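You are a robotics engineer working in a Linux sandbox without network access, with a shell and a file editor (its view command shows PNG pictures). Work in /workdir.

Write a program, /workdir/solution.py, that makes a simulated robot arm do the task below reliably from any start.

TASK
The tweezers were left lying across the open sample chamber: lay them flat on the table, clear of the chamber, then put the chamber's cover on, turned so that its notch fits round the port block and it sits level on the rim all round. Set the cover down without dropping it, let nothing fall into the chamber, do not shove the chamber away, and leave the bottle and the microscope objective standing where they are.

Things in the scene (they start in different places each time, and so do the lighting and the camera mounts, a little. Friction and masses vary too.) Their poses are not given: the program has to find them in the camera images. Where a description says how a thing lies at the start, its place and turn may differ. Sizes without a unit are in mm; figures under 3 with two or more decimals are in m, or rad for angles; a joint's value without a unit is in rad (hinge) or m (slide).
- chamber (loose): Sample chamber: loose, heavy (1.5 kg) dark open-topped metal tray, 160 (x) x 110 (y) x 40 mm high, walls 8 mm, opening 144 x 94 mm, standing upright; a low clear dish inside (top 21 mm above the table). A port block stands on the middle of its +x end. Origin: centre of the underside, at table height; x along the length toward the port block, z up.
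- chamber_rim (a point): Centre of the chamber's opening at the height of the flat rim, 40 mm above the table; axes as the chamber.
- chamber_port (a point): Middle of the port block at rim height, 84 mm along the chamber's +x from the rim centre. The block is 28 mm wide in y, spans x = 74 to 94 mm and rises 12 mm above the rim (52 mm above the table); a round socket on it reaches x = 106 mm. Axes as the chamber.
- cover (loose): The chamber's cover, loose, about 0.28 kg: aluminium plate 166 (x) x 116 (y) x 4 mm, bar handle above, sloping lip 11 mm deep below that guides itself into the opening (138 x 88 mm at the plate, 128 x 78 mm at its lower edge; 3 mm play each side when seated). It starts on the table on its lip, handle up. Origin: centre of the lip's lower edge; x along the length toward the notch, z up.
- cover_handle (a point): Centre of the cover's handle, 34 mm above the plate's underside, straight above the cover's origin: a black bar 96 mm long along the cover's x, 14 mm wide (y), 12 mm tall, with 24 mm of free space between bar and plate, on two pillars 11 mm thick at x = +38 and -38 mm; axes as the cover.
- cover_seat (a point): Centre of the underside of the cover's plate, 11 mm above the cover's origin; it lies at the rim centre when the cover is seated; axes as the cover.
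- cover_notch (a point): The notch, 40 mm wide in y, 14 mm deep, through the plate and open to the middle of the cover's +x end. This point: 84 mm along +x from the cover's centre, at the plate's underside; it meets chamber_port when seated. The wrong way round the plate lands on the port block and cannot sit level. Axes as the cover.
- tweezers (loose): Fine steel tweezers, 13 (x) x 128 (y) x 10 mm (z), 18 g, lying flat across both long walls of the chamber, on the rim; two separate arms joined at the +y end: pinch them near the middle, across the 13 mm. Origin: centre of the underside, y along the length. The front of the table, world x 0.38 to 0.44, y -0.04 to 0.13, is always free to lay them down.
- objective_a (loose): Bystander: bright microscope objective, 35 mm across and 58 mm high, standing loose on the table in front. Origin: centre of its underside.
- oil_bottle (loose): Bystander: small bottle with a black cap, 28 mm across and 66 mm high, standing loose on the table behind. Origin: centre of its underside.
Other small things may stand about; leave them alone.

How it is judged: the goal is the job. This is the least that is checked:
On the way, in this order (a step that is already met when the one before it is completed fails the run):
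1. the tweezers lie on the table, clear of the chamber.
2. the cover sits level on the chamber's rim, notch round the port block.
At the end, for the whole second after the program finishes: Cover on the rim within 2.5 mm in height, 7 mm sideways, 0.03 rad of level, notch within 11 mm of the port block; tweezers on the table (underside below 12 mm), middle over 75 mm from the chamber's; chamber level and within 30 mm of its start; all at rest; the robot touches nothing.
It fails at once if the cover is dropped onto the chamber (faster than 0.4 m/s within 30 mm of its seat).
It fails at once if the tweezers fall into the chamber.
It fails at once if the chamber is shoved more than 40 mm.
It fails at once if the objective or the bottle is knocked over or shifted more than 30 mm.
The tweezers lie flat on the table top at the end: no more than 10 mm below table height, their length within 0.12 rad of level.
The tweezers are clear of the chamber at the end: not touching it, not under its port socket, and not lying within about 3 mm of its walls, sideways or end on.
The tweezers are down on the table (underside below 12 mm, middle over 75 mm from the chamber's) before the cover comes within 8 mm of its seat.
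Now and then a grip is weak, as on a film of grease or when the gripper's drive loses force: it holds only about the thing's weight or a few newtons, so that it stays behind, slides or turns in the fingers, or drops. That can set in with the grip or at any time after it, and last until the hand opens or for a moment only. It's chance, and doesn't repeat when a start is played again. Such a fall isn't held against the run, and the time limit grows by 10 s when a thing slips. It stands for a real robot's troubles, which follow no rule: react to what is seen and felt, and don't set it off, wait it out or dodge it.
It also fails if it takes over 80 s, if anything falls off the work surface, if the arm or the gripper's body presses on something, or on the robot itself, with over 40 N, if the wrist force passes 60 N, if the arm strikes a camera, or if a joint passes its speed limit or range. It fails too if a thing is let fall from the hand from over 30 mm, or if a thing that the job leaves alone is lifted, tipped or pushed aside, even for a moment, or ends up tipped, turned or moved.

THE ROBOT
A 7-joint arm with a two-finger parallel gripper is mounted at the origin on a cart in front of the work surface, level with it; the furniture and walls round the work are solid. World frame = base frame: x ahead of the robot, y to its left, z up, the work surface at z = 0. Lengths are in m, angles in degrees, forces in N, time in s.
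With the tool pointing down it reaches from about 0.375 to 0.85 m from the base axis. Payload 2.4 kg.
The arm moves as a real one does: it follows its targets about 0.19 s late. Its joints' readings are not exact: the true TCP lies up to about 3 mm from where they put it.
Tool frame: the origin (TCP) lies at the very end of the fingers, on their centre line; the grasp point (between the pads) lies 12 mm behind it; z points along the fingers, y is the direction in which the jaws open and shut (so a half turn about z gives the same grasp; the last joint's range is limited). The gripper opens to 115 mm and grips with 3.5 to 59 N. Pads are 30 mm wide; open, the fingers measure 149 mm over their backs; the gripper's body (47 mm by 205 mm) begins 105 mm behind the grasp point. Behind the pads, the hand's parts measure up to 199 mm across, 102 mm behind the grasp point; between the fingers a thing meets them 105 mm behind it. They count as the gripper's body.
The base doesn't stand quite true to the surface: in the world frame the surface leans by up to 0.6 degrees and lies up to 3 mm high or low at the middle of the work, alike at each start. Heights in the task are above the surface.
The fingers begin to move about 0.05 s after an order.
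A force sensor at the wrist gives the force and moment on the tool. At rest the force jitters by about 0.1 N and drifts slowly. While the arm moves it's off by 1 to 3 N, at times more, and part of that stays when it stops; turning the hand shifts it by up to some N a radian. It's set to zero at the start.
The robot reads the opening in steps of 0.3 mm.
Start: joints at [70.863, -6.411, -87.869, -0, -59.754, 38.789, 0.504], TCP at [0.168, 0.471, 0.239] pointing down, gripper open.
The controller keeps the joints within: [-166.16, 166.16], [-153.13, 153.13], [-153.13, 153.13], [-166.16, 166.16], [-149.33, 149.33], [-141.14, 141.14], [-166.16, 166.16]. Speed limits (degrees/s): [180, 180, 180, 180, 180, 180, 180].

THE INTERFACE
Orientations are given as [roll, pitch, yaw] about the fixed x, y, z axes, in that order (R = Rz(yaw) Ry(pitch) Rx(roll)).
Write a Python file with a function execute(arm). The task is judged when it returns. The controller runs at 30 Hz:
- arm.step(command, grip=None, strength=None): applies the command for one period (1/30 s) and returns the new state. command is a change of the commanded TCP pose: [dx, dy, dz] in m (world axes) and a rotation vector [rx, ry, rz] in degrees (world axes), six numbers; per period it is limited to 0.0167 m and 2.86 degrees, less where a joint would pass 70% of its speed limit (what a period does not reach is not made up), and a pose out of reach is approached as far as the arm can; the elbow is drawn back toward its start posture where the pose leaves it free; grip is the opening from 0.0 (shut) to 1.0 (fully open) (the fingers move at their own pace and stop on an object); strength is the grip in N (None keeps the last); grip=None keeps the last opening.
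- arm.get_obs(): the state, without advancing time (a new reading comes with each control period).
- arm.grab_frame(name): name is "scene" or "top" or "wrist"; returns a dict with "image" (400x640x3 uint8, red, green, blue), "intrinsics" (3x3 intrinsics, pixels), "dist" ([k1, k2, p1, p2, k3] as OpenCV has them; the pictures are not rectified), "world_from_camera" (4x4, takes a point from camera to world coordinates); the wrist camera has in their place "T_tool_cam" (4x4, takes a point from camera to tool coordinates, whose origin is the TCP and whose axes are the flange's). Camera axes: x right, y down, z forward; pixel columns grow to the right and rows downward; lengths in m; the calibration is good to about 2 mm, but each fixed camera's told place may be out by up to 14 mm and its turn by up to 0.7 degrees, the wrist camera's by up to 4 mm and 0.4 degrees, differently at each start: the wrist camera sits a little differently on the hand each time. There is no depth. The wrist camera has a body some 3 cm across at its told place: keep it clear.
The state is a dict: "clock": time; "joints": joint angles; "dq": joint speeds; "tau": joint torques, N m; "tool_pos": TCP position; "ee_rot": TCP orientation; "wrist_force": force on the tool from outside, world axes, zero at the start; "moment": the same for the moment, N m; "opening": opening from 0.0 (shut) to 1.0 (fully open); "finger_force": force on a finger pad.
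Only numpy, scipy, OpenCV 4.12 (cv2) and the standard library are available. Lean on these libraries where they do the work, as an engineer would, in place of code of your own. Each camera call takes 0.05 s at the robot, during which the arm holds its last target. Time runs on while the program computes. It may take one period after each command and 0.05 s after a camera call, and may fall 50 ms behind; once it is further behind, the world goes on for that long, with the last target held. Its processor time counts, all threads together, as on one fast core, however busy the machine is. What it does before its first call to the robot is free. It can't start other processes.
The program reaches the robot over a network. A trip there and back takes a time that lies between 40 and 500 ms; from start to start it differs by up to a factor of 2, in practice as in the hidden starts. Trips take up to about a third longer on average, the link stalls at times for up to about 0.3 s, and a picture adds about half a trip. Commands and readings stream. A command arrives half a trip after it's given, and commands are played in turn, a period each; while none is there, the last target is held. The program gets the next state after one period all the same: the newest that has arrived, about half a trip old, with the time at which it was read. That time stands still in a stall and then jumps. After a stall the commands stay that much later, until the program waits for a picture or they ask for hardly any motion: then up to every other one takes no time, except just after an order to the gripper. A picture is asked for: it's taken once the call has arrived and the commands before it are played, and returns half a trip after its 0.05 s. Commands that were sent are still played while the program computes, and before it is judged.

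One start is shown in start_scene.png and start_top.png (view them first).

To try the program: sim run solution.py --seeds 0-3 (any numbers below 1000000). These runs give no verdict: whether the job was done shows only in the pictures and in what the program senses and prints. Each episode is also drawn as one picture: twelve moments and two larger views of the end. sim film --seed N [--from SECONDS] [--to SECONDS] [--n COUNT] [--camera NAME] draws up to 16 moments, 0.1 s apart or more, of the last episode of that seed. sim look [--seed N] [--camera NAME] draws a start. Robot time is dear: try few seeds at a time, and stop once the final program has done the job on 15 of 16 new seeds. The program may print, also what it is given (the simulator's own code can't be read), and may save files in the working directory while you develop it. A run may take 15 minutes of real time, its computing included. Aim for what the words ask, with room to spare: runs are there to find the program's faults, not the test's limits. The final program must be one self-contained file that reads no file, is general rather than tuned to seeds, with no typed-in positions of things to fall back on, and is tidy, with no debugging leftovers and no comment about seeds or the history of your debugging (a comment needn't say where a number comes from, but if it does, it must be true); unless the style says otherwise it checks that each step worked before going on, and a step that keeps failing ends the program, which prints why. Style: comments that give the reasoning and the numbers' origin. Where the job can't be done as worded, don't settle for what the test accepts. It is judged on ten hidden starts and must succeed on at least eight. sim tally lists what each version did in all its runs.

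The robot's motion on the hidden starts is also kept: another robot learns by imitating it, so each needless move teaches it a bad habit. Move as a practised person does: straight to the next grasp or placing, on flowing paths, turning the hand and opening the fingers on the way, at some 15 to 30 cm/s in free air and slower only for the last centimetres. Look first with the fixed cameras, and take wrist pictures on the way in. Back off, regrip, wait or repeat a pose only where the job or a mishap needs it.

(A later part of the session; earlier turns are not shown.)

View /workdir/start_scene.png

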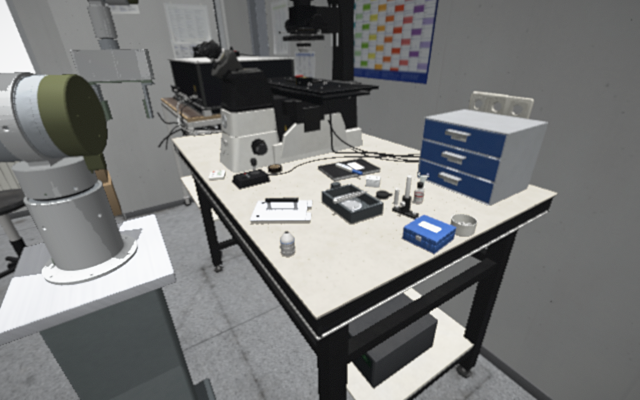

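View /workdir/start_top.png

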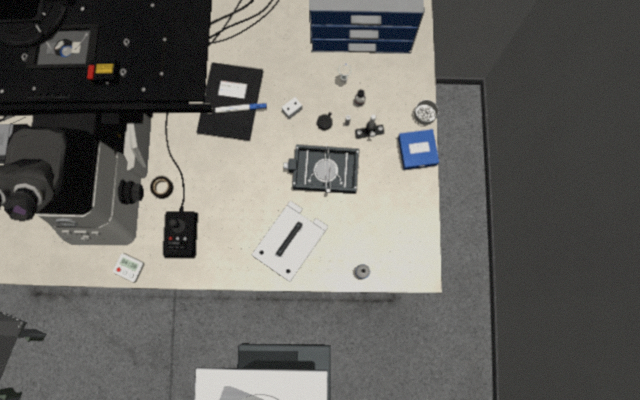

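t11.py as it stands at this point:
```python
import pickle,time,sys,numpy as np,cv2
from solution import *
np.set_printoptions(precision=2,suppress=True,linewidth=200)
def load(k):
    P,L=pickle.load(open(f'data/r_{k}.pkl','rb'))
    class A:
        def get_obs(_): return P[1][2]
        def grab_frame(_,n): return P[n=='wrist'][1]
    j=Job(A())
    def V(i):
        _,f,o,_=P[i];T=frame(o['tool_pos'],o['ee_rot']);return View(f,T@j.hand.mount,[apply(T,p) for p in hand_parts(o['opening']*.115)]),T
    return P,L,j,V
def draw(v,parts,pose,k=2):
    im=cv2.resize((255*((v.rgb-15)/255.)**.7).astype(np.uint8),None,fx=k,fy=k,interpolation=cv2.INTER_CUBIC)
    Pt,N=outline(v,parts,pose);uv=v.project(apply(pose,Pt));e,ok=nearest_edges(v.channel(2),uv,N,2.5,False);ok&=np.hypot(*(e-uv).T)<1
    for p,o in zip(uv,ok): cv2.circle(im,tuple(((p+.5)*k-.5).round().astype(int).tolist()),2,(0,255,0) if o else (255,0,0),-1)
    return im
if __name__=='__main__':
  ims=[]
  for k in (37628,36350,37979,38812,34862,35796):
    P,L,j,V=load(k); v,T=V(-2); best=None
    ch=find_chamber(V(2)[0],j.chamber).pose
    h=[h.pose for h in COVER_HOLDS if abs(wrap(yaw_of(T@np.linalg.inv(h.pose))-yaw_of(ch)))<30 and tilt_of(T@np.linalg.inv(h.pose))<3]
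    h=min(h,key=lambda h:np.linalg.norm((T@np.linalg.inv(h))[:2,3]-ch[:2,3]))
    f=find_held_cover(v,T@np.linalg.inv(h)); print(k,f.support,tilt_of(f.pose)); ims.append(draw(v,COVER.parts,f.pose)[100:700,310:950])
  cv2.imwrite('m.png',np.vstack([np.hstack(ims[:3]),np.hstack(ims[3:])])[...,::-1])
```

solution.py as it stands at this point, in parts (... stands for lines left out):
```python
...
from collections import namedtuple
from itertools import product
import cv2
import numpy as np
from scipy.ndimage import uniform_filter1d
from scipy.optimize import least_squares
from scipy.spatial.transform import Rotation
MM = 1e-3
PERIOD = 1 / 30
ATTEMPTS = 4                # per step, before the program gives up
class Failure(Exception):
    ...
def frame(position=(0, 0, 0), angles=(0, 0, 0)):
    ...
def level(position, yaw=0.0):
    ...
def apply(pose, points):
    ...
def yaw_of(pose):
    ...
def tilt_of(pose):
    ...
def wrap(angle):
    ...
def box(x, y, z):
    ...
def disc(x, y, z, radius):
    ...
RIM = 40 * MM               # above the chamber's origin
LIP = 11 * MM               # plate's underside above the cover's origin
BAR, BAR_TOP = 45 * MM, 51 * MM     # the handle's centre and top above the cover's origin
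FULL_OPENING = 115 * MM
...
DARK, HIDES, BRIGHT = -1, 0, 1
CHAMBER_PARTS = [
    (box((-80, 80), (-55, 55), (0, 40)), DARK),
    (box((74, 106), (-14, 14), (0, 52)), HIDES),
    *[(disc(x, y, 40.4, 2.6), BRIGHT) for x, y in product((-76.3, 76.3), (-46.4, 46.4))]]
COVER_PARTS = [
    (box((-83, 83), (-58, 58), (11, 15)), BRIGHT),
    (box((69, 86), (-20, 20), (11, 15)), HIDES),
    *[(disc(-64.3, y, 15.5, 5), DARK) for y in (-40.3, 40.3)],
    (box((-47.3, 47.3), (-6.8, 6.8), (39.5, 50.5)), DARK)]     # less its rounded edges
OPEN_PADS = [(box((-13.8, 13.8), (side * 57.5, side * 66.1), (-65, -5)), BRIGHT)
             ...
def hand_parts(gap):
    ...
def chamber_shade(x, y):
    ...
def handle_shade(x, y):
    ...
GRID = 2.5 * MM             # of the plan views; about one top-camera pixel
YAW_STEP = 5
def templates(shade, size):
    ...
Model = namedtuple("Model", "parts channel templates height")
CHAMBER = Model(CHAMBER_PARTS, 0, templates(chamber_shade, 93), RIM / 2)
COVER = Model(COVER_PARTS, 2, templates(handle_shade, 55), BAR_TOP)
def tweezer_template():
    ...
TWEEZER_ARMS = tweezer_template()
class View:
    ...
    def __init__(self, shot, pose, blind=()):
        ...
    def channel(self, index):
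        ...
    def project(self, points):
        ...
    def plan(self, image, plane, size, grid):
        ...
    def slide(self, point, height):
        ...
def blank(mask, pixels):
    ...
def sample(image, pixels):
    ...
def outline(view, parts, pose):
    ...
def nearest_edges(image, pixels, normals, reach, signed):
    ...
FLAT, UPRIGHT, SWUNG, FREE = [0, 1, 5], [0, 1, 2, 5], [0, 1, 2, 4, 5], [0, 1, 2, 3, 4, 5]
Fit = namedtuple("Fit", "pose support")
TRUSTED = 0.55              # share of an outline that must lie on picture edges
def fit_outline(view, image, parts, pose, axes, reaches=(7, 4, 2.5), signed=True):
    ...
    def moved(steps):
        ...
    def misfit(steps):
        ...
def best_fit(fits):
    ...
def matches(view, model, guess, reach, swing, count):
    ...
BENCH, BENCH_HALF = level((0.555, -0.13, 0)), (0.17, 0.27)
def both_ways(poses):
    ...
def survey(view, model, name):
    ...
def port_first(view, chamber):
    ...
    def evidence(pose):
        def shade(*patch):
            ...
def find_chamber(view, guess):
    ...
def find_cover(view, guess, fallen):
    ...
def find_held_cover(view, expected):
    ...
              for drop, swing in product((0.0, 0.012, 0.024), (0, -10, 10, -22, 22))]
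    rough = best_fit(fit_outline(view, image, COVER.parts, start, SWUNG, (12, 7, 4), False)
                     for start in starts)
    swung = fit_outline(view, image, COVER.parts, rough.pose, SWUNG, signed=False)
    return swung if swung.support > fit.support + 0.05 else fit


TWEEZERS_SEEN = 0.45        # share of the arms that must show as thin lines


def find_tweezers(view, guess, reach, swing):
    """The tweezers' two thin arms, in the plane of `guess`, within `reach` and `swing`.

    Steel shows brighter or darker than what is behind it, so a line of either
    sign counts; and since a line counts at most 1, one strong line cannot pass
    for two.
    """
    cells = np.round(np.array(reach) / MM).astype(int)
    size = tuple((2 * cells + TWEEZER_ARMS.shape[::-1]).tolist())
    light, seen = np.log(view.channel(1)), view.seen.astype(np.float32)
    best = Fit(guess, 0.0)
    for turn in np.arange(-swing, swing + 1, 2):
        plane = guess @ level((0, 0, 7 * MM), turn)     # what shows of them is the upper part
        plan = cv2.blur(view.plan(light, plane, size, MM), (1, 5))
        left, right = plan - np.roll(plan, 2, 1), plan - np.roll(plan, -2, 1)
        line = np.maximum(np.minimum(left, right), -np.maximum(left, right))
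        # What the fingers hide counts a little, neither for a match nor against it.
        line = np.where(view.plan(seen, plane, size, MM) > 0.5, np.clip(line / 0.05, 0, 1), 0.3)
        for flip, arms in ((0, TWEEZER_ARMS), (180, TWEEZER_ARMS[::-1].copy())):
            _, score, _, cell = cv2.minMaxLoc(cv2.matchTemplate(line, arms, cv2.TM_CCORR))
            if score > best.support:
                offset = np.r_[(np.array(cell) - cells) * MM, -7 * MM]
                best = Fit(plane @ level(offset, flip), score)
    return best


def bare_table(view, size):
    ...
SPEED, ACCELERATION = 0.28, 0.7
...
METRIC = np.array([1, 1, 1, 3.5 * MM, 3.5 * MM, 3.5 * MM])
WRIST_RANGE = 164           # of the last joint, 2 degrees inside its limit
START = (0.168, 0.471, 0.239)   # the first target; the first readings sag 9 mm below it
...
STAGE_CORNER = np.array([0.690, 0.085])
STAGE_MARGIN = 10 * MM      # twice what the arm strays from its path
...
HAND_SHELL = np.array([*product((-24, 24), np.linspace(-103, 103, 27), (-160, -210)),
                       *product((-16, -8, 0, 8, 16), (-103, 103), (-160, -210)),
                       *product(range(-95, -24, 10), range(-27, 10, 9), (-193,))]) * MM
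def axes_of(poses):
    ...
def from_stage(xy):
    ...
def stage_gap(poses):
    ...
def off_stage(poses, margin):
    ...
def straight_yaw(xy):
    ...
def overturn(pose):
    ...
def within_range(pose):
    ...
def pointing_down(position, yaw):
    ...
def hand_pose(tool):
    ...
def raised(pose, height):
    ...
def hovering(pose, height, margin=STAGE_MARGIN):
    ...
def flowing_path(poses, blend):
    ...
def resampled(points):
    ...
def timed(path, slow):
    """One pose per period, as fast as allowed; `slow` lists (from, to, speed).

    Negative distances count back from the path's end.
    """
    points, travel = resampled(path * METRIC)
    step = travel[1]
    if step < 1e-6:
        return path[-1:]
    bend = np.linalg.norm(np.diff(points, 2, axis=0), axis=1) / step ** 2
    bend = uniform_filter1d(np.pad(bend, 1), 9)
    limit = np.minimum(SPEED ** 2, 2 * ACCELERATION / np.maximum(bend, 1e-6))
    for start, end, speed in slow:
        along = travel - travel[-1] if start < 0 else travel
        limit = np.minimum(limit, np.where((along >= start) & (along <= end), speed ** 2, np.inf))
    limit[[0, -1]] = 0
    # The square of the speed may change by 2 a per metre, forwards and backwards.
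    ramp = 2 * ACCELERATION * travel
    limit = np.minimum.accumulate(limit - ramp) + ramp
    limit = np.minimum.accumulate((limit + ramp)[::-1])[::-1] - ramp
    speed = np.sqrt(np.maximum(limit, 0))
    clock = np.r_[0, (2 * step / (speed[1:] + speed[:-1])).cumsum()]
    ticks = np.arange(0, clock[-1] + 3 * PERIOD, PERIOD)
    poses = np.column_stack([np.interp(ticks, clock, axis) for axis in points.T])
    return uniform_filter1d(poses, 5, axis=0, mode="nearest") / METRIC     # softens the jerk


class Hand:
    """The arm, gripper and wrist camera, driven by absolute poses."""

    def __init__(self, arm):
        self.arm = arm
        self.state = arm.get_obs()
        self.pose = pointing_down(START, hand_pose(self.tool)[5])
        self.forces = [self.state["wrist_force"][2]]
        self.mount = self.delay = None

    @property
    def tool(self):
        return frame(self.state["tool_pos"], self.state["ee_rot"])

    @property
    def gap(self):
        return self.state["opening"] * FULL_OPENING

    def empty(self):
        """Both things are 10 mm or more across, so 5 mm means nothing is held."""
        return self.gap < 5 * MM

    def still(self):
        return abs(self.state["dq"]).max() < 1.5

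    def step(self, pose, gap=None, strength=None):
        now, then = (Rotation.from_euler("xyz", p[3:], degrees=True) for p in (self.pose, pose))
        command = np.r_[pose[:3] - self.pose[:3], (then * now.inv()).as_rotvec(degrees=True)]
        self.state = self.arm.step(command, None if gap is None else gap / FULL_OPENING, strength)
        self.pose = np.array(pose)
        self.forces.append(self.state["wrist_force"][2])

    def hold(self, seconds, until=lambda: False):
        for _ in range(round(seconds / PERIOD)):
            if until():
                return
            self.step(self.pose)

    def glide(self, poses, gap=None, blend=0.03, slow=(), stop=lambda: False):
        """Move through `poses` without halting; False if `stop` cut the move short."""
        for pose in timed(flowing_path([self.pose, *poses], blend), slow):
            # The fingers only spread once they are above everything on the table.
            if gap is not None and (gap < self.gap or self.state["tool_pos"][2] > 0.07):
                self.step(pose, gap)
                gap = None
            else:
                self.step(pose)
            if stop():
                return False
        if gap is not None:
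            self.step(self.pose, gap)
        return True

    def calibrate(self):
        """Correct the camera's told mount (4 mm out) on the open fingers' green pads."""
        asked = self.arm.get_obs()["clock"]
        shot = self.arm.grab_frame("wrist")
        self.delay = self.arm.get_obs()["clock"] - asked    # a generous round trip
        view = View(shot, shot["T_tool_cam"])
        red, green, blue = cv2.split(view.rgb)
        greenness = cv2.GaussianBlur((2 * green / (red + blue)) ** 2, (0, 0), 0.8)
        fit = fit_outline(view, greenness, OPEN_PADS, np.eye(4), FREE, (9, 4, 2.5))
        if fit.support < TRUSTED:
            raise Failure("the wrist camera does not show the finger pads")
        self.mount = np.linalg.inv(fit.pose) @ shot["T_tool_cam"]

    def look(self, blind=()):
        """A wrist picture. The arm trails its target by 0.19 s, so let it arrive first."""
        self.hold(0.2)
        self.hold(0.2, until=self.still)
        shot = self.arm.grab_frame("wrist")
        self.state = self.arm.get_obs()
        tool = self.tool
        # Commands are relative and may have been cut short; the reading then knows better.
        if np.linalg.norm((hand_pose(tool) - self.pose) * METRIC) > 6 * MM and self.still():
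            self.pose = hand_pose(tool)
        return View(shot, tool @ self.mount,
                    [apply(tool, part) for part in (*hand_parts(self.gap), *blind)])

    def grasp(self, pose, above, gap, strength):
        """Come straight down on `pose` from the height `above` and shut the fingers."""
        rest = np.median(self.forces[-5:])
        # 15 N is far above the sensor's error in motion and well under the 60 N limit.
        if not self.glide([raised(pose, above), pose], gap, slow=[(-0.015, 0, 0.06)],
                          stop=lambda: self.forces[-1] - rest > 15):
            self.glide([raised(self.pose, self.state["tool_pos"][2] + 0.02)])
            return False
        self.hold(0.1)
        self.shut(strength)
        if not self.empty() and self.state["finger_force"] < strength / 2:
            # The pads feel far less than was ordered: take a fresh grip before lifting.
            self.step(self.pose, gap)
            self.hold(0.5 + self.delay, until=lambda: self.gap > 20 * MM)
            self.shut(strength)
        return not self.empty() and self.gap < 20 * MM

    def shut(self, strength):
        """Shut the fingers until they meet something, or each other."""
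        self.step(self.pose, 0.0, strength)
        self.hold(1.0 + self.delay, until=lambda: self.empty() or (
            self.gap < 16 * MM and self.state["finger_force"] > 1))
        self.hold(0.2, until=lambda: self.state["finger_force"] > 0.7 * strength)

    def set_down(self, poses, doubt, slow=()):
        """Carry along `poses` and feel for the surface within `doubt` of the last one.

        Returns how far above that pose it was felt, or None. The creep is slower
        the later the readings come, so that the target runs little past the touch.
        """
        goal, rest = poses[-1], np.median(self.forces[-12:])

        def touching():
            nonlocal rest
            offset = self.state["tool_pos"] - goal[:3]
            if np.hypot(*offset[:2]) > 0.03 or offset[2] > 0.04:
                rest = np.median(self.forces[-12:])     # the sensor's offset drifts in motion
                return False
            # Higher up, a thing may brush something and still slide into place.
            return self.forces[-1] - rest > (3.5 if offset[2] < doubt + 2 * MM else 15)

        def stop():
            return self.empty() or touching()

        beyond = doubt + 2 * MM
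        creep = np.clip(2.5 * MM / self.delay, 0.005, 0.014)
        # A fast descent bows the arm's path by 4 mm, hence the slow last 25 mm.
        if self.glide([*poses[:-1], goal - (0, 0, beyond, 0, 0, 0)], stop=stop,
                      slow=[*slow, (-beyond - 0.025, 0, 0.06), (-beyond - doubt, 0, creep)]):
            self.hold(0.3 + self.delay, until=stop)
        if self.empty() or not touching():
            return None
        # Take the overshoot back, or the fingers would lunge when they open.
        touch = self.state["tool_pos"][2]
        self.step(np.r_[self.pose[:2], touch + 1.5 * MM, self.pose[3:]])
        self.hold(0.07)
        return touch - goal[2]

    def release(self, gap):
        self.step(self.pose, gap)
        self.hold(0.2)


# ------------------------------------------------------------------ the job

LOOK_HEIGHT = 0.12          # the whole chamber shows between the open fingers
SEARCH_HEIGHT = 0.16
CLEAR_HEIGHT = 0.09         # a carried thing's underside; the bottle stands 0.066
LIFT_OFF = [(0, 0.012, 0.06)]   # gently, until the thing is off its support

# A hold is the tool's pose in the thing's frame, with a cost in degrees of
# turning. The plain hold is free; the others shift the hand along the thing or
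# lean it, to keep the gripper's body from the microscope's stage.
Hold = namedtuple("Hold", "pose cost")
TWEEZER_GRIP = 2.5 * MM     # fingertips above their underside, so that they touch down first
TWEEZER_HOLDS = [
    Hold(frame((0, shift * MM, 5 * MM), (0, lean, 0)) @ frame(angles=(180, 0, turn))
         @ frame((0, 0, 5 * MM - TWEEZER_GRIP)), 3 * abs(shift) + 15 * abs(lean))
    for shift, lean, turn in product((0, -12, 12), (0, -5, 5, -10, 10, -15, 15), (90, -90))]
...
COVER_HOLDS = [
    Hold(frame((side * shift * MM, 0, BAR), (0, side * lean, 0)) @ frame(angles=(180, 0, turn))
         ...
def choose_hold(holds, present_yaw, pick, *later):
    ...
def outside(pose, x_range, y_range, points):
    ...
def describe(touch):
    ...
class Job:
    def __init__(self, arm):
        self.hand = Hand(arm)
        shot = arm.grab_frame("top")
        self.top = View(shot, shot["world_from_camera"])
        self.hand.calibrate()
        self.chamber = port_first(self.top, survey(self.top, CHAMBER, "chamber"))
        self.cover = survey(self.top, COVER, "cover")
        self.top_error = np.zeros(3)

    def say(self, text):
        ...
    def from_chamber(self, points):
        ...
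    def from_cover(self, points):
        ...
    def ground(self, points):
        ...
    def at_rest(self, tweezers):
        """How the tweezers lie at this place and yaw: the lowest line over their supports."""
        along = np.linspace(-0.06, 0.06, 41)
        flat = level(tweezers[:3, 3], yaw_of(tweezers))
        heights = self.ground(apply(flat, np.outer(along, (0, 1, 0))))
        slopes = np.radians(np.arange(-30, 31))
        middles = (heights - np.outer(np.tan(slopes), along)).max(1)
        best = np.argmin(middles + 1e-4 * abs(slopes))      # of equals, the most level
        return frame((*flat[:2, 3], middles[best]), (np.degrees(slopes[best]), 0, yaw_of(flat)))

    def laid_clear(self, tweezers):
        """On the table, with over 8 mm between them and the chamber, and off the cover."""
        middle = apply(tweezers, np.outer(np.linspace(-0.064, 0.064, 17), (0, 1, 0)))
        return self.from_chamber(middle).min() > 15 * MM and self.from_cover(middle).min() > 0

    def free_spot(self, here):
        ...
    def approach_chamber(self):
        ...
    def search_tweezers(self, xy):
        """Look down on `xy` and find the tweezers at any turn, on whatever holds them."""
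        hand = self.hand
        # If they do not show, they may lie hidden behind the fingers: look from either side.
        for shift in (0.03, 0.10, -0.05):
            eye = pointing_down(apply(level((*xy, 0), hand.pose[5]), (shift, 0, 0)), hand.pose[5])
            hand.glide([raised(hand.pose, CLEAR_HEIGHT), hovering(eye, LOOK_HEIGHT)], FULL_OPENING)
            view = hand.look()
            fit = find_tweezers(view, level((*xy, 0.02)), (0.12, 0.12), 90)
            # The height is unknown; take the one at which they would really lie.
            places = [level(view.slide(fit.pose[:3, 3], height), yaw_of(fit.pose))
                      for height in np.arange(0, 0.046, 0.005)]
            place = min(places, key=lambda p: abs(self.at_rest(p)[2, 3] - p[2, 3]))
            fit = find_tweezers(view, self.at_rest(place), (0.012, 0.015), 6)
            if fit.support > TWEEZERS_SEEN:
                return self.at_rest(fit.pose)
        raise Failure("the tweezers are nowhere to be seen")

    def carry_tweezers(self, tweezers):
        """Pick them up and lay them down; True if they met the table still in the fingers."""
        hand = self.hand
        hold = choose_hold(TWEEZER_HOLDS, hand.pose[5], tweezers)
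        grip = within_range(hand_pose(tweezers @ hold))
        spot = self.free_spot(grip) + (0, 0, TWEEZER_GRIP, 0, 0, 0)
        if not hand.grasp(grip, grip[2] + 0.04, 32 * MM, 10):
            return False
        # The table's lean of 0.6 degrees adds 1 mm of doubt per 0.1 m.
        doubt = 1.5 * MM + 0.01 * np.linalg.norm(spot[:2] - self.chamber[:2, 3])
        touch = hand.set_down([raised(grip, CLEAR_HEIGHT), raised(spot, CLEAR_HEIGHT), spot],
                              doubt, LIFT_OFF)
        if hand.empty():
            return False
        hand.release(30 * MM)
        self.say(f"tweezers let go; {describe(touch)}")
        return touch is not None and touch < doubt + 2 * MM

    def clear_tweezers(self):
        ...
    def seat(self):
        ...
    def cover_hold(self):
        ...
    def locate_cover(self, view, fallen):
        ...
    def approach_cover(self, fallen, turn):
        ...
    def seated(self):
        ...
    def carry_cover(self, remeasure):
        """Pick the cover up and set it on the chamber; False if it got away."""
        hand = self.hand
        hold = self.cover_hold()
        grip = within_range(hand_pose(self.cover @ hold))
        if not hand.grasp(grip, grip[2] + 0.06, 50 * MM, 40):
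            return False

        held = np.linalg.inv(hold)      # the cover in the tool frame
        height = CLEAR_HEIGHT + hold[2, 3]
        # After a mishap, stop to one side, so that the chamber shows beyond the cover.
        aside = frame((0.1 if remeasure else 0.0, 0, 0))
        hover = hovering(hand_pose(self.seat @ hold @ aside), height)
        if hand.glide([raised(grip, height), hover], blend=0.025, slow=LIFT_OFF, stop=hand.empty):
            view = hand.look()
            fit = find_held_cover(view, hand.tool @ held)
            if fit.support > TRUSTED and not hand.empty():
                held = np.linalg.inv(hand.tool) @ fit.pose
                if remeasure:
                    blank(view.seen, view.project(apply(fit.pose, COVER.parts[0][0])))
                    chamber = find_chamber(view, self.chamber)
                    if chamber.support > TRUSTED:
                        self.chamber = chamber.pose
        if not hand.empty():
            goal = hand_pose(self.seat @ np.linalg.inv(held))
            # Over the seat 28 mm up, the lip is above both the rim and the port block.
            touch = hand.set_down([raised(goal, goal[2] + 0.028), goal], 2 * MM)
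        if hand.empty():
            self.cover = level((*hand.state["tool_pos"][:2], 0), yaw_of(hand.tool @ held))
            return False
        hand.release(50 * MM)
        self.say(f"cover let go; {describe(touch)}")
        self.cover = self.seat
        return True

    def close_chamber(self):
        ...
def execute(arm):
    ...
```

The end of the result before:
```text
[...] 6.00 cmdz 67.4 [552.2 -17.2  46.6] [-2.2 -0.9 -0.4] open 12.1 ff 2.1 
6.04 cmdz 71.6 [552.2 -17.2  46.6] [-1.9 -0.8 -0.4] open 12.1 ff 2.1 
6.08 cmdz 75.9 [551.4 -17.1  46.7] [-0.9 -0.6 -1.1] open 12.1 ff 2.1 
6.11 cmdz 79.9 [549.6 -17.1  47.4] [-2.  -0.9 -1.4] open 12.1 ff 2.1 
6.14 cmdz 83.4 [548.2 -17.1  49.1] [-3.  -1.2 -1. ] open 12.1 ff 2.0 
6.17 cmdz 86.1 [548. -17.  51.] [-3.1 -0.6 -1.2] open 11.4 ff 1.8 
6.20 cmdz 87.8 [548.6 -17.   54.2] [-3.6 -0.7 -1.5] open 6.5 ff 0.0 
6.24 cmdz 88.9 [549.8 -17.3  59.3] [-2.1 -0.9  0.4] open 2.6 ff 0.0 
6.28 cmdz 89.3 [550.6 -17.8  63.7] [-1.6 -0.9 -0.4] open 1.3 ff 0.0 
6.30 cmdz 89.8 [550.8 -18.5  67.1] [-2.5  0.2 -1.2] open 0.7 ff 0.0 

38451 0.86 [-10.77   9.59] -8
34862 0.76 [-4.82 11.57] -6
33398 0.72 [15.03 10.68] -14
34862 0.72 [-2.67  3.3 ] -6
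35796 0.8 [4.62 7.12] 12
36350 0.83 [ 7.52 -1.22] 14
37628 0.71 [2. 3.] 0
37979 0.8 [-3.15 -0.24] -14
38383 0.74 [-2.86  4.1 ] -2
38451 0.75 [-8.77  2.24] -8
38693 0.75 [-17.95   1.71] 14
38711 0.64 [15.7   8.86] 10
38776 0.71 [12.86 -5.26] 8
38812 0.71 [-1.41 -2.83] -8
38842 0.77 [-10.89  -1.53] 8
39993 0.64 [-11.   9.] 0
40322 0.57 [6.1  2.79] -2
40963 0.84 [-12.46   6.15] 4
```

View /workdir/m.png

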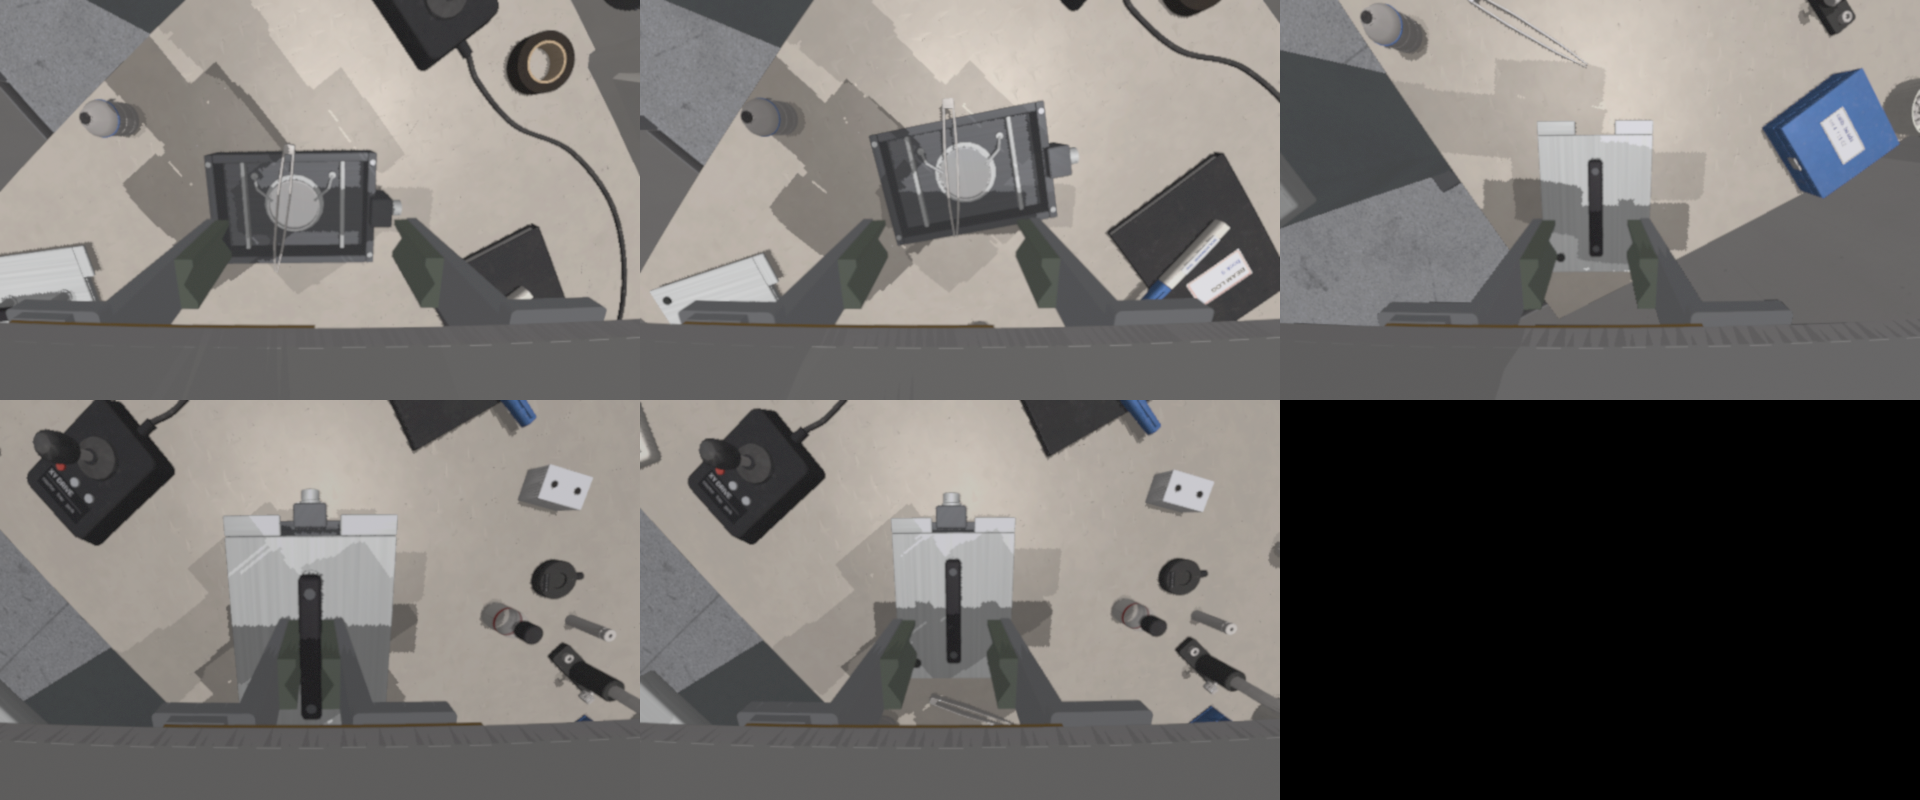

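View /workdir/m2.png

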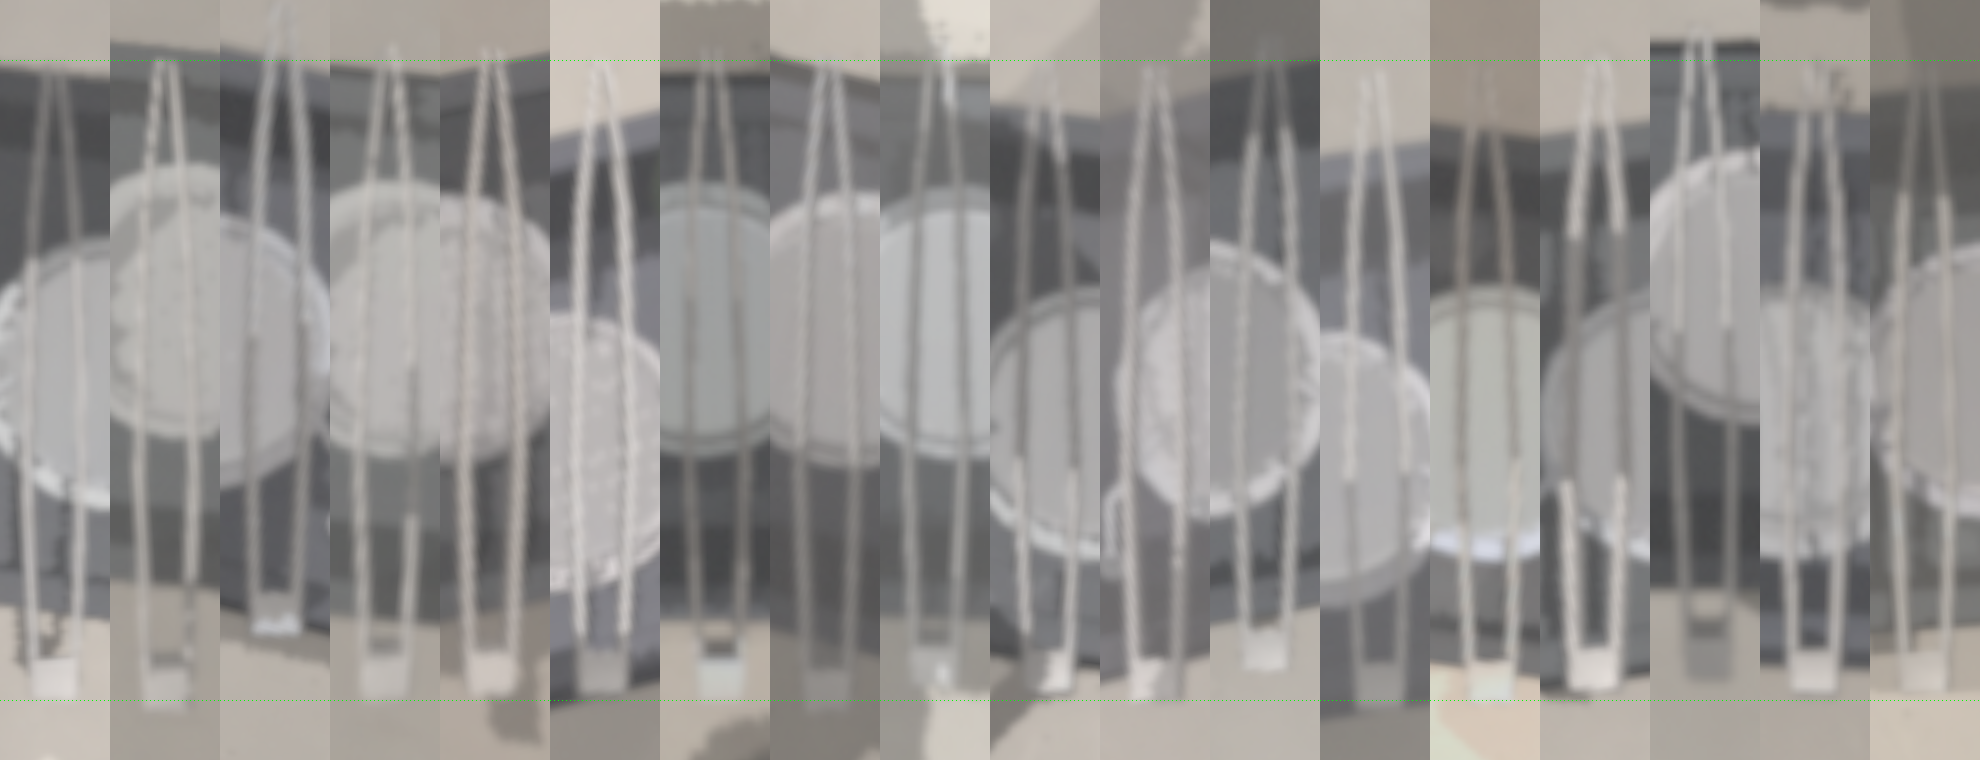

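```bash
cd /workdir; cat > t14.py <<'E'
from t11 import *
import glob
heel=[700,712,635,698,692,692,698,708,688,692,700,670,708,705,690,680,692,690];C=[]
for k,i in [(38451,3),(34862,3)]+[(fn[7:-4],2) for fn in sorted(glob.glob('data/r_*.pkl'))]:
    P,L,j,V=load(k);ch=find_chamber(V(2)[0],j.chamber).pose;v,T=V(i)
    f=find_tweezers(v,ch@frame((0,0,RIM)),(.06,.025),30); C.append((v,f.pose@level((0,(heel[len(C)]-697)/5e3,0))))
pickle.dump([c[1] for c in C],open('data/twtrue.pkl','wb'))
def T(w,sp,neg,dy):
    y=np.arange(-76,77); spread=np.interp(y,(-64,-46,-10,15,55),np.array((1.3,2.9,5.0,5.4,4.0))+sp)
    a=np.maximum(0,1-abs(abs(np.arange(-8,9))-spread[:,None])/w); a*=np.where((y>=-62)&(y<55),1,np.where((y<-65)|(y>65),-neg,0))[:,None]
    return (a/a[a>0].sum()).astype(np.float32)
for w,sp,neg,dil,sat in product((1,),(0,.3),(0,1),(0,.7,1),(.05,.1)):
    E=[];S=[]
    for v,tr in C:
        best=(0,)
        for turn in(-2,0,2):
            plan=cv2.blur(v.plan(np.log(v.channel(1)),tr@level((.0003,0,.007),turn),(37,153+50),MM),(1,5));l,r=plan-np.roll(plan,2,1),plan-np.roll(plan,-2,1)
            line=np.clip(np.maximum(np.minimum(l,r),-np.maximum(l,r))/sat,0,1)
            if dil: line=np.maximum(line,dil*cv2.dilate(line,np.ones((1,3))))
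            for a in (T(w,sp,neg,0),T(w,sp,neg,0)[::-1].copy()):
                _,s,_,c=cv2.minMaxLoc(cv2.matchTemplate(line,a,cv2.TM_CCORR)); best=max(best,(s,c[1]-25))
        E.append(best[1]);S.append(best[0])
    print(sp,neg,dil,sat,'mean %.1f sd %.1f max %d'%(np.mean(E),np.std(E),abs(np.array(E)).max()),'min score %.2f'%min(S))
E
python3 t14.py
```

```text
0 0 0 0.05 mean 1.4 sd 2.6 max 9 min score 0.55
0 0 0 0.1 mean 1.4 sd 2.7 max 9 min score 0.49
0 0 0.7 0.05 mean 0.6 sd 2.1 max 4 min score 0.73
0 0 0.7 0.1 mean 0.7 sd 2.2 max 4 min score 0.62
0 0 1 0.05 mean 0.6 sd 3.2 max 7 min score 0.84
0 0 1 0.1 mean 1.2 sd 2.7 max 7 min score 0.71
0 1 0 0.05 mean 0.2 sd 2.5 max 8 min score 0.55
0 1 0 0.1 mean 0.5 sd 2.6 max 9 min score 0.48
0 1 0.7 0.05 mean 0.3 sd 2.1 max 4 min score 0.72
0 1 0.7 0.1 mean 0.6 sd 2.0 max 4 min score 0.61
0 1 1 0.05 mean 0.4 sd 2.9 max 7 min score 0.82
0 1 1 0.1 mean 1.1 sd 2.6 max 7 min score 0.70
0.3 0 0 0.05 mean 1.9 sd 2.5 max 10 min score 0.56
0.3 0 0 0.1 mean 1.9 sd 2.6 max 10 min score 0.50
0.3 0 0.7 0.05 mean 1.0 sd 2.4 max 6 min score 0.76
0.3 0 0.7 0.1 mean 1.2 sd 2.3 max 6 min score 0.65
0.3 0 1 0.05 mean 1.1 sd 2.8 max 7 min score 0.85
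0.3 0 1 0.1 mean 1.4 sd 2.8 max 8 min score 0.72
0.3 1 0 0.05 mean 1.4 sd 2.2 max 7 min score 0.56
0.3 1 0 0.1 mean 1.7 sd 2.5 max 9 min score 0.50
0.3 1 0.7 0.05 mean 0.8 sd 2.4 max 6 min score 0.75
0.3 1 0.7 0.1 mean 1.0 sd 2.3 max 6 min score 0.64
0.3 1 1 0.05 mean 0.7 sd 2.6 max 7 min score 0.84
0.3 1 1 0.1 mean 1.2 sd 2.6 max 7 min score 0.72
```

```bash
cd /workdir; python3 - <<'E'
s=open('solution.py').read()
def rep(a,b):
    global s
    assert s.count(a)==1,a
    s=s.replace(a,b)
def between(a,b,new):
    global s
    i=s.index(a);j=s.index(b,i); s=s[:i]+new+s[j:]
between("        # What the fingers hide counts","        for flip, arms",'''        line = np.clip(line / 0.08, 0, 1)
        # Seen aslant the arms look up to 1 mm off, which still earns most of the credit.
        line = np.maximum(line, 0.7 * cv2.dilate(line, np.ones((1, 3))))
        # What the fingers hide counts a little, neither for a match nor against it.
        line[view.plan(seen, plane, size, MM) < 0.5] = 0.35
''')
rep("TWEEZERS_SEEN = 0.45 ","TWEEZERS_SEEN = 0.55 ")
rep("along = np.linspace(-0.06, 0.06, 41)","along = np.linspace(-0.064, 0.064, 65)")
between("            # The height is unknown; take","        raise Failure(\"the tweezers are nowhere",'''            # One picture gives no height. Try each, let them settle on what is there,
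            # and keep the pose that matches best.
            places = [level(view.slide(fit.pose[:3, 3], self.chamber[2, 3] + height),
                            yaw_of(fit.pose)) for height in np.linspace(0, RIM, 9)]
            places.sort(key=lambda place: abs(self.at_rest(place)[2, 3] - place[2, 3]))
            fit = best_fit(find_tweezers(view, self.at_rest(place), (0.012, 0.015), 6)
                           for place in places[:4])
            if fit.support > TWEEZERS_SEEN:
                return fit.pose
''')
rep("over 8 mm between them and the chamber","over 5 mm between them and the chamber")
rep(".min() > 15 * MM and self.from_cover",".min() > 12 * MM and self.from_cover")
rep("product((0, -12, 12), (0, -5, 5,","product((0, -12, 12, -26, 26), (0, -5, 5,")
between("    def carry_tweezers(","        # The table's lean",'''    def fingers_fit(self, tool):
        """Whether the fingers, 32 mm open, reach `tool` without landing on anything."""
        tips = apply(tool, box((-15, 0, 15), (-34, -25, -15, 15, 25, 34), (0,)))
        return (self.ground(tips) < tool[2, 3]).all()

    def carry_tweezers(self, tweezers):
        """Pick them up and lay them down; True if they met the table still in the fingers."""
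        hand = self.hand
        # If the fingers shut on nothing, the tweezers lie lower than they seemed to.
        under = self.ground(tweezers[:3, 3])
        tweezers = level((0, 0, -np.clip(tweezers[2, 3] - under, 0, self.misses * 8 * MM))) @ tweezers
        holds = [hold for hold in TWEEZER_HOLDS if self.fingers_fit(tweezers @ hold.pose)]
        hold = choose_hold(holds or TWEEZER_HOLDS, hand.pose[5], tweezers)
        grip = within_range(hand_pose(tweezers @ hold))
        spot = self.free_spot(grip)
        # They are laid with the hand upright, wherever along them it holds.
        along = np.linalg.inv(hold)[0, 3]
        spot[:3] = apply(level(spot[:3], spot[5]), (-along, 0, TWEEZER_GRIP))
        spot = hovering(spot, spot[2])
        if not hand.grasp(grip, grip[2] + 0.04, 32 * MM, 10):
            self.misses += hand.empty()
            return False
        self.misses = 0
''')
rep("        self.top_error = np.zeros(3)\n","        self.top_error = np.zeros(3)\n        self.misses = 0         # grasps in a row that shut on nothing\n")
rep('''            goal = hand_pose(self.seat @ np.linalg.inv(held))
''','''            goal = hand_pose(self.seat @ np.linalg.inv(held))
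            if stage_gap(goal) < STAGE_MARGIN / 2 or abs(overturn(goal)) > 2:
                # No room to lean against a swing: the rim will have to level the cover.
                goal = hand_pose(self.seat @ hold)
''')
open('solution.py','w').write(s)
E
cat > t15.py <<'E'
from t11 import *
import glob
for fn in sorted(glob.glob('data/r_*.pkl')):
    P,L,j,V=load(fn[7:-4]);ch=find_chamber(V(2)[0],j.chamber).pose;r=[]
    for i in range(2,len(P)):
        v,T=V(i); f=find_tweezers(v,level((*T[:2,3],.02)),(.12,.12),90) ; 
        rel=[o for c,g,o in L if g and abs(g-30/115)<.003][-1]['tool_pos']
        tr=ch[:2,3] if P[i][3]<300 and P[i][2]['tool_pos'][2]>.05 and P[i][2]['opening']>.9 else rel[:2]
        r.append(('T' if np.linalg.norm(f.pose[:2,3]-tr)<.03 else 'f')+'%.2f'%f.support)
    print(fn,'rim %.2f'%find_tweezers(V(2)[0],ch@frame((0,0,RIM)),(.06,.017),30).support,r)
E
python3 t15.py
```

```text
data/r_33398.pkl rim 0.82 ['T0.76', 'f0.50', 'f0.42', 'f0.43']
data/r_34862.pkl rim 0.73 ['T0.68', 'T0.67', 'T0.90', 'f0.36', 'f0.43']
data/r_35796.pkl rim 0.91 ['T0.86', 'f0.43', 'T0.79', 'f0.55']
data/r_36350.pkl rim 0.90 ['T0.86', 'f0.54', 'T0.61', 'T0.72']
data/r_37628.pkl rim 0.77 ['T0.76', 'T0.87', 'f0.43', 'f0.40']
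data/r_37979.pkl rim 0.80 ['T0.79', 'f0.52', 'f0.35', 'f0.41']
data/r_38383.pkl rim 0.86 ['T0.84', 'T0.50', 'f0.35', 'f0.36']
data/r_38451.pkl rim 0.81 ['T0.76', 'f0.75', 'T0.78', 'f0.40', 'f0.43']
data/r_38693.pkl rim 0.86 ['T0.76', 'f0.47', 'f0.35', 'f0.35']
data/r_38711.pkl rim 0.75 ['T0.72', 'T0.59', 'T0.90', 'f0.39', 'f0.41']
data/r_38776.pkl rim 0.80 ['T0.74', 'T0.60', 'f0.35', 'f0.36']
data/r_38812.pkl rim 0.81 ['T0.80', 'T0.59', 'T0.92', 'f0.71', 'f0.67']
data/r_38842.pkl rim 0.84 ['T0.78', 'f0.45', 'f0.38', 'f0.61']
data/r_39993.pkl rim 0.75 ['T0.77', 'T0.87', 'T0.51', 'T0.49']
data/r_40322.pkl rim 0.66 ['T0.63', 'f0.69', 'f0.48', 'f0.48']
data/r_40963.pkl rim 0.87 ['T0.79', 'T0.73', 'f0.39', 'T0.53']
```

```bash
cd /workdir; sed -i "s/+'%.2f'%f.support)/+'%.2f'%f.support+' %d'%(1e3*np.linalg.norm(f.pose[:2,3]-tr)))/" t15.py; python3 t15.py | grep -e 38812 -e 40322 -e 38842 -e 35796 -e 36350
cat > drop.py <<'E'
# development only: lets the held thing go once, to exercise the recovery
import sys; sys.path.insert(0,'/workdir')
import numpy as np, dev, json
class Drop(dev.Rec):
    n=0;t=None;done=set();start=None
    def step(s,c,grip=None,strength=None):
        cfg=json.load(open('/workdir/drop.json')) if not hasattr(s,'cfg') else s.cfg; s.cfg=cfg
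        if strength: s.kind=str(int(strength)); s.start=None
        if s.log and hasattr(s,'kind') and s.kind in cfg and s.kind not in s.done:
            o=s.log[-1][2]
            if s.start is None: s.start=o['tool_pos']
            s.n+=o['finger_force']>5
            if s.n>=cfg[s.kind]: s.done.add(s.kind); s.t=0; s.n=0; print('   DROP at',o['clock'],o['tool_pos'])
        if s.t is not None:
            s.t+=1; grip=.16 if s.t==1 else 0. if s.t==6 else grip
            if s.t==6: s.t=None
        return super().step(c,grip,strength)
def execute(arm): dev.execute(arm,Drop)
E
echo '{"10":24,"40":38}' > drop.json; sim run drop.py --seeds 101,103
```

```text
data/r_35796.pkl rim 0.91 ['T0.86 10', 'f0.43 325', 'T0.79 6', 'f0.55 199']
data/r_36350.pkl rim 0.90 ['T0.86 20', 'f0.54 257', 'T0.61 12', 'T0.72 10']
data/r_38812.pkl rim 0.81 ['T0.80 2', 'T0.59 13', 'T0.92 12', 'f0.71 34', 'f0.67 38']
data/r_38842.pkl rim 0.84 ['T0.78 14', 'f0.45 185', 'f0.38 57', 'f0.61 171']
data/r_40322.pkl rim 0.66 ['T0.63 5', 'f0.69 159', 'f0.48 59', 'f0.48 181']
seed 101: ran (18.91 s, 1.92 s of it while the program computed)
  peaks (forces smoothed over 0.04 s; joint_speed as a share of its limit): {'wrist_N': 38.79, 'joint_speed': 0.25}
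  printed:
           find_chamber sup 0.99 [ 553.6 -216.3    2.4] yaw 61.1 vs guess [-0.3  3.4  2.4] 0.0 tilt 0.0
      4.7 s  chamber found, outline 99%
           find_tweezers sup 0.74 [ 546.5 -224.9   42.4] yaw 61.1 vs guess [-11.   2.   0.] 0.0 tilt 0.0
       DROP at 6.9917 [ 0.54315973 -0.21878607  0.08175826]
      7.5 s  the tweezers are not where they should be; looking for them
           find_tweezers sup 0.53 [ 599.8 -153.3   20. ] yaw 60.0 vs guess [ 99.3 -40.    0. ] 60.0 tilt 0.0
           find_tweezers sup 0.52 [ 595.1 -152.6   42.4] yaw 60.0 vs guess [-0. -0.  0.] -0.0 tilt 0.0
           find_tweezers sup 0.52 [ 595.3 -152.2   42.4] yaw 60.0 vs guess [-0.  1.  0.] -0.0 tilt 0.0
           find_tweezers sup 0.54 [ 595.  -152.8   42.4] yaw 60.0 vs guess [-1.  2.  0.] -0.0 tilt 0.0
           find_tweezers sup 0.52 [ 595.1 -152.4   42.4] yaw 60.0 vs guess [-1.  3.  0.] -0.0 tilt 0.0
           find_tweezers sup 0.68 [ 606.3 -155.9   20. ] yaw -120.0 vs guess [105.9 -42.6   0. ] -120.0 tilt 0.0
           find_tweezers sup 0.67 [ 595.2 -152.9   42.4] yaw -118.0 vs guess [ 1. -1.  0.] 2.0 tilt 0.0
           find_tweezers sup 0.74 [ 600.8 -155.6   42.4] yaw -120.0 vs guess [1. 3. 0.] -0.0 tilt 0.0
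           find_tweezers sup 0.65 [ 594.3 -151.6   42.4] yaw -118.0 vs guess [ 1.2 -7.   0. ] 2.0 tilt 0.0
           find_tweezers sup 0.76 [ 599.5 -155.    42.4] yaw -120.0 vs guess [ 2. -3.  0.] -0.0 tilt 0.0
     12.7 s  the tweezers are not where they should be; looking for them
           find_tweezers sup 0.53 [ 605.3 -225.7   20. ] yaw -30.0 vs guess [  5.5 -72.5   0. ] -30.0 tilt 0.0
           find_tweezers sup 0.48 [ 599.9 -220.3   42.4] yaw 150.0 vs guess [-8. -2.  0.] 180.0 tilt 0.0
           find_tweezers sup 0.49 [ 606.6 -226.3   42.4] yaw -30.0 vs guess [ 1. -3.  0.] -0.0 tilt 0.0
           find_tweezers sup 0.51 [ 605.6 -227.9   42.4] yaw -30.0 vs guess [ 1. -4.  0.] -0.0 tilt 0.0
           find_tweezers sup 0.49 [ 606.5 -226.    42.4] yaw -30.0 vs guess [ 1. -1.  0.] -0.0 tilt 0.0
           find_tweezers sup 0.51 [ 510.8 -187.3   20. ] yaw 150.0 vs guess [-89.  -34.1   0. ] 150.0 tilt 0.0
           find_tweezers sup 0.51 [ 513.5 -188.8   42.4] yaw 150.0 vs guess [0. 5. 0.] -0.0 tilt 0.0
           find_tweezers sup 0.51 [ 512.7 -190.8   42.4] yaw 150.0 vs guess [-1.  6.  0.] -0.0 tilt 0.0
           find_tweezers sup 0.53 [ 520.  -176.7   42.4] yaw 150.0 vs guess [ -1. -11.   0.] -0.0 tilt 0.0
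           find_tweezers sup 0.51 [ 513.3 -189.1   42.4] yaw 150.0 vs guess [-2.  2.  0.] -0.0 tilt 0.0
           find_tweezers sup 0.49 [ 525.2 -146.3   20. ] yaw 66.0 vs guess [-74.6   7.    0. ] 66.0 tilt 0.0
           find_tweezers sup 0.47 [ 529.8 -146.5   45.6] yaw 64.2 vs guess [ 1.4 12.   0. ] -2.0 tilt 0.0
           find_tweezers sup 0.47 [ 531.5 -147.6   44. ] yaw 64.2 vs guess [ 1.2  6.  -0. ] -2.0 tilt 0.0
           find_tweezers sup 0.48 [ 535.6 -148.6   42.4] yaw 64.0 vs guess [ 1.9 -2.1  0. ] -2.0 tilt 0.0
           find_tweezers sup 0.48 [ 538.  -151.9   42.4] yaw 66.0 vs guess [ 0. -9.  0.] -0.0 tilt 0.0
    Stopped: the tweezers are nowhere to be seen.
    rec 39993 delay 0.16
seed 103: ran (22.27 s, 1.88 s of it while the program computed)
  peaks (forces smoothed over 0.04 s; joint_speed as a share of its limit): {'wrist_N': 46.77, 'joint_speed': 0.2}
  printed:
           find_chamber sup 0.95 [ 461.7 -327.6    2. ] yaw 54.7 vs guess [-23.8 -12.6   2. ] 0.1 tilt 0.0
      4.9 s  chamber found, outline 95%
           find_tweezers sup 0.86 [ 457.4 -328.2   42. ] yaw 52.7 vs guess [-2.9  3.1  0. ] -2.0 tilt 0.0
       DROP at 7.3917 [ 0.45642421 -0.32788796  0.06355156]
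      8.0 s  the tweezers are not where they should be; looking for them
           find_tweezers sup 0.68 [ 492.6 -275.4   20. ] yaw 54.0 vs guess [-21.1 -56.3   0. ] 54.0 tilt 0.0
           find_tweezers sup 0.68 [ 493.6 -271.4   42. ] yaw 54.0 vs guess [0. 4. 0.] 0.0 tilt 0.0
           find_tweezers sup 0.66 [ 492.4 -270.4   42. ] yaw 54.0 vs guess [1. 5. 0.] 0.0 tilt 0.0
           find_tweezers sup 0.66 [ 491.4 -270.8   42. ] yaw 54.0 vs guess [1. 5. 0.] 0.0 tilt 0.0
           find_tweezers sup 0.69 [ 492.7 -271.5   42. ] yaw 54.0 vs guess [2. 3. 0.] 0.0 tilt 0.0
     12.0 s  the tweezers are not where they should be; looking for them
           find_tweezers sup 0.85 [ 493.4 -270.9   20. ] yaw 54.0 vs guess [-2.8 -0.4  0. ] 54.0 tilt 0.0
           find_tweezers sup 0.89 [ 493.1 -271.    42. ] yaw 54.0 vs guess [-0.  4.  0.] 0.0 tilt 0.0
           find_tweezers sup 0.88 [ 494.  -271.6   42. ] yaw 54.0 vs guess [-0.  2.  0.] 0.0 tilt 0.0
           find_tweezers sup 0.87 [ 493.4 -271.    42. ] yaw 54.0 vs guess [-0.  2.  0.] 0.0 tilt 0.0
           find_tweezers sup 0.87 [ 493.7 -272.4   42. ] yaw 54.0 vs guess [-1.  0.  0.] 0.0 tilt 0.0
     15.5 s  the tweezers are not where they should be; looking for them
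           find_tweezers sup 0.86 [ 492.6 -271.6   20. ] yaw 54.0 vs guess [-4.  -2.1  0. ] 54.0 tilt 0.0
           find_tweezers sup 0.91 [ 493.2 -272.1   42. ] yaw 54.0 vs guess [-0.  3.  0.] 0.0 tilt 0.0
           find_tweezers sup 0.91 [ 493.3 -272.2   42. ] yaw 54.0 vs guess [0. 2. 0.] 0.0 tilt 0.0
           find_tweezers sup 0.91 [ 493.4 -272.2   42. ] yaw 54.0 vs guess [0. 1. 0.] 0.0 tilt 0.0
           find_tweezers sup 0.91 [ 493.6 -272.3   42. ] yaw 54.0 vs guess [-0.  0.  0.] 0.0 tilt 0.0
     19.2 s  the tweezers are not where they should be; looking for them
           find_tweezers sup 0.90 [ 494.9 -271.8   20. ] yaw 54.0 vs guess [1.2 1.6 0. ] 54.0 tilt 0.0
           find_tweezers sup 0.92 [ 493.5 -271.4   42. ] yaw 54.0 vs guess [0. 5. 0.] 0.0 tilt 0.0
           find_tweezers sup 0.90 [ 493.7 -271.4   42. ] yaw 54.0 vs guess [0. 4. 0.] 0.0 tilt 0.0
           find_tweezers sup 0.88 [ 491.5 -269.7   42. ] yaw 54.0 vs guess [-0.  6.  0.] 0.0 tilt 0.0
           find_tweezers sup 0.88 [ 493.5 -272.2   42. ] yaw 54.0 vs guess [-1.  2.  0.] 0.0 tilt 0.0
    Stopped: the tweezers could not be laid on the table.
    rec 38383 delay 0.17
seed 101 drawn, picture: /workdir/pics/film_26_101.png
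seed 103 drawn, picture: /workdir/pics/film_26_103.png
2 run
```

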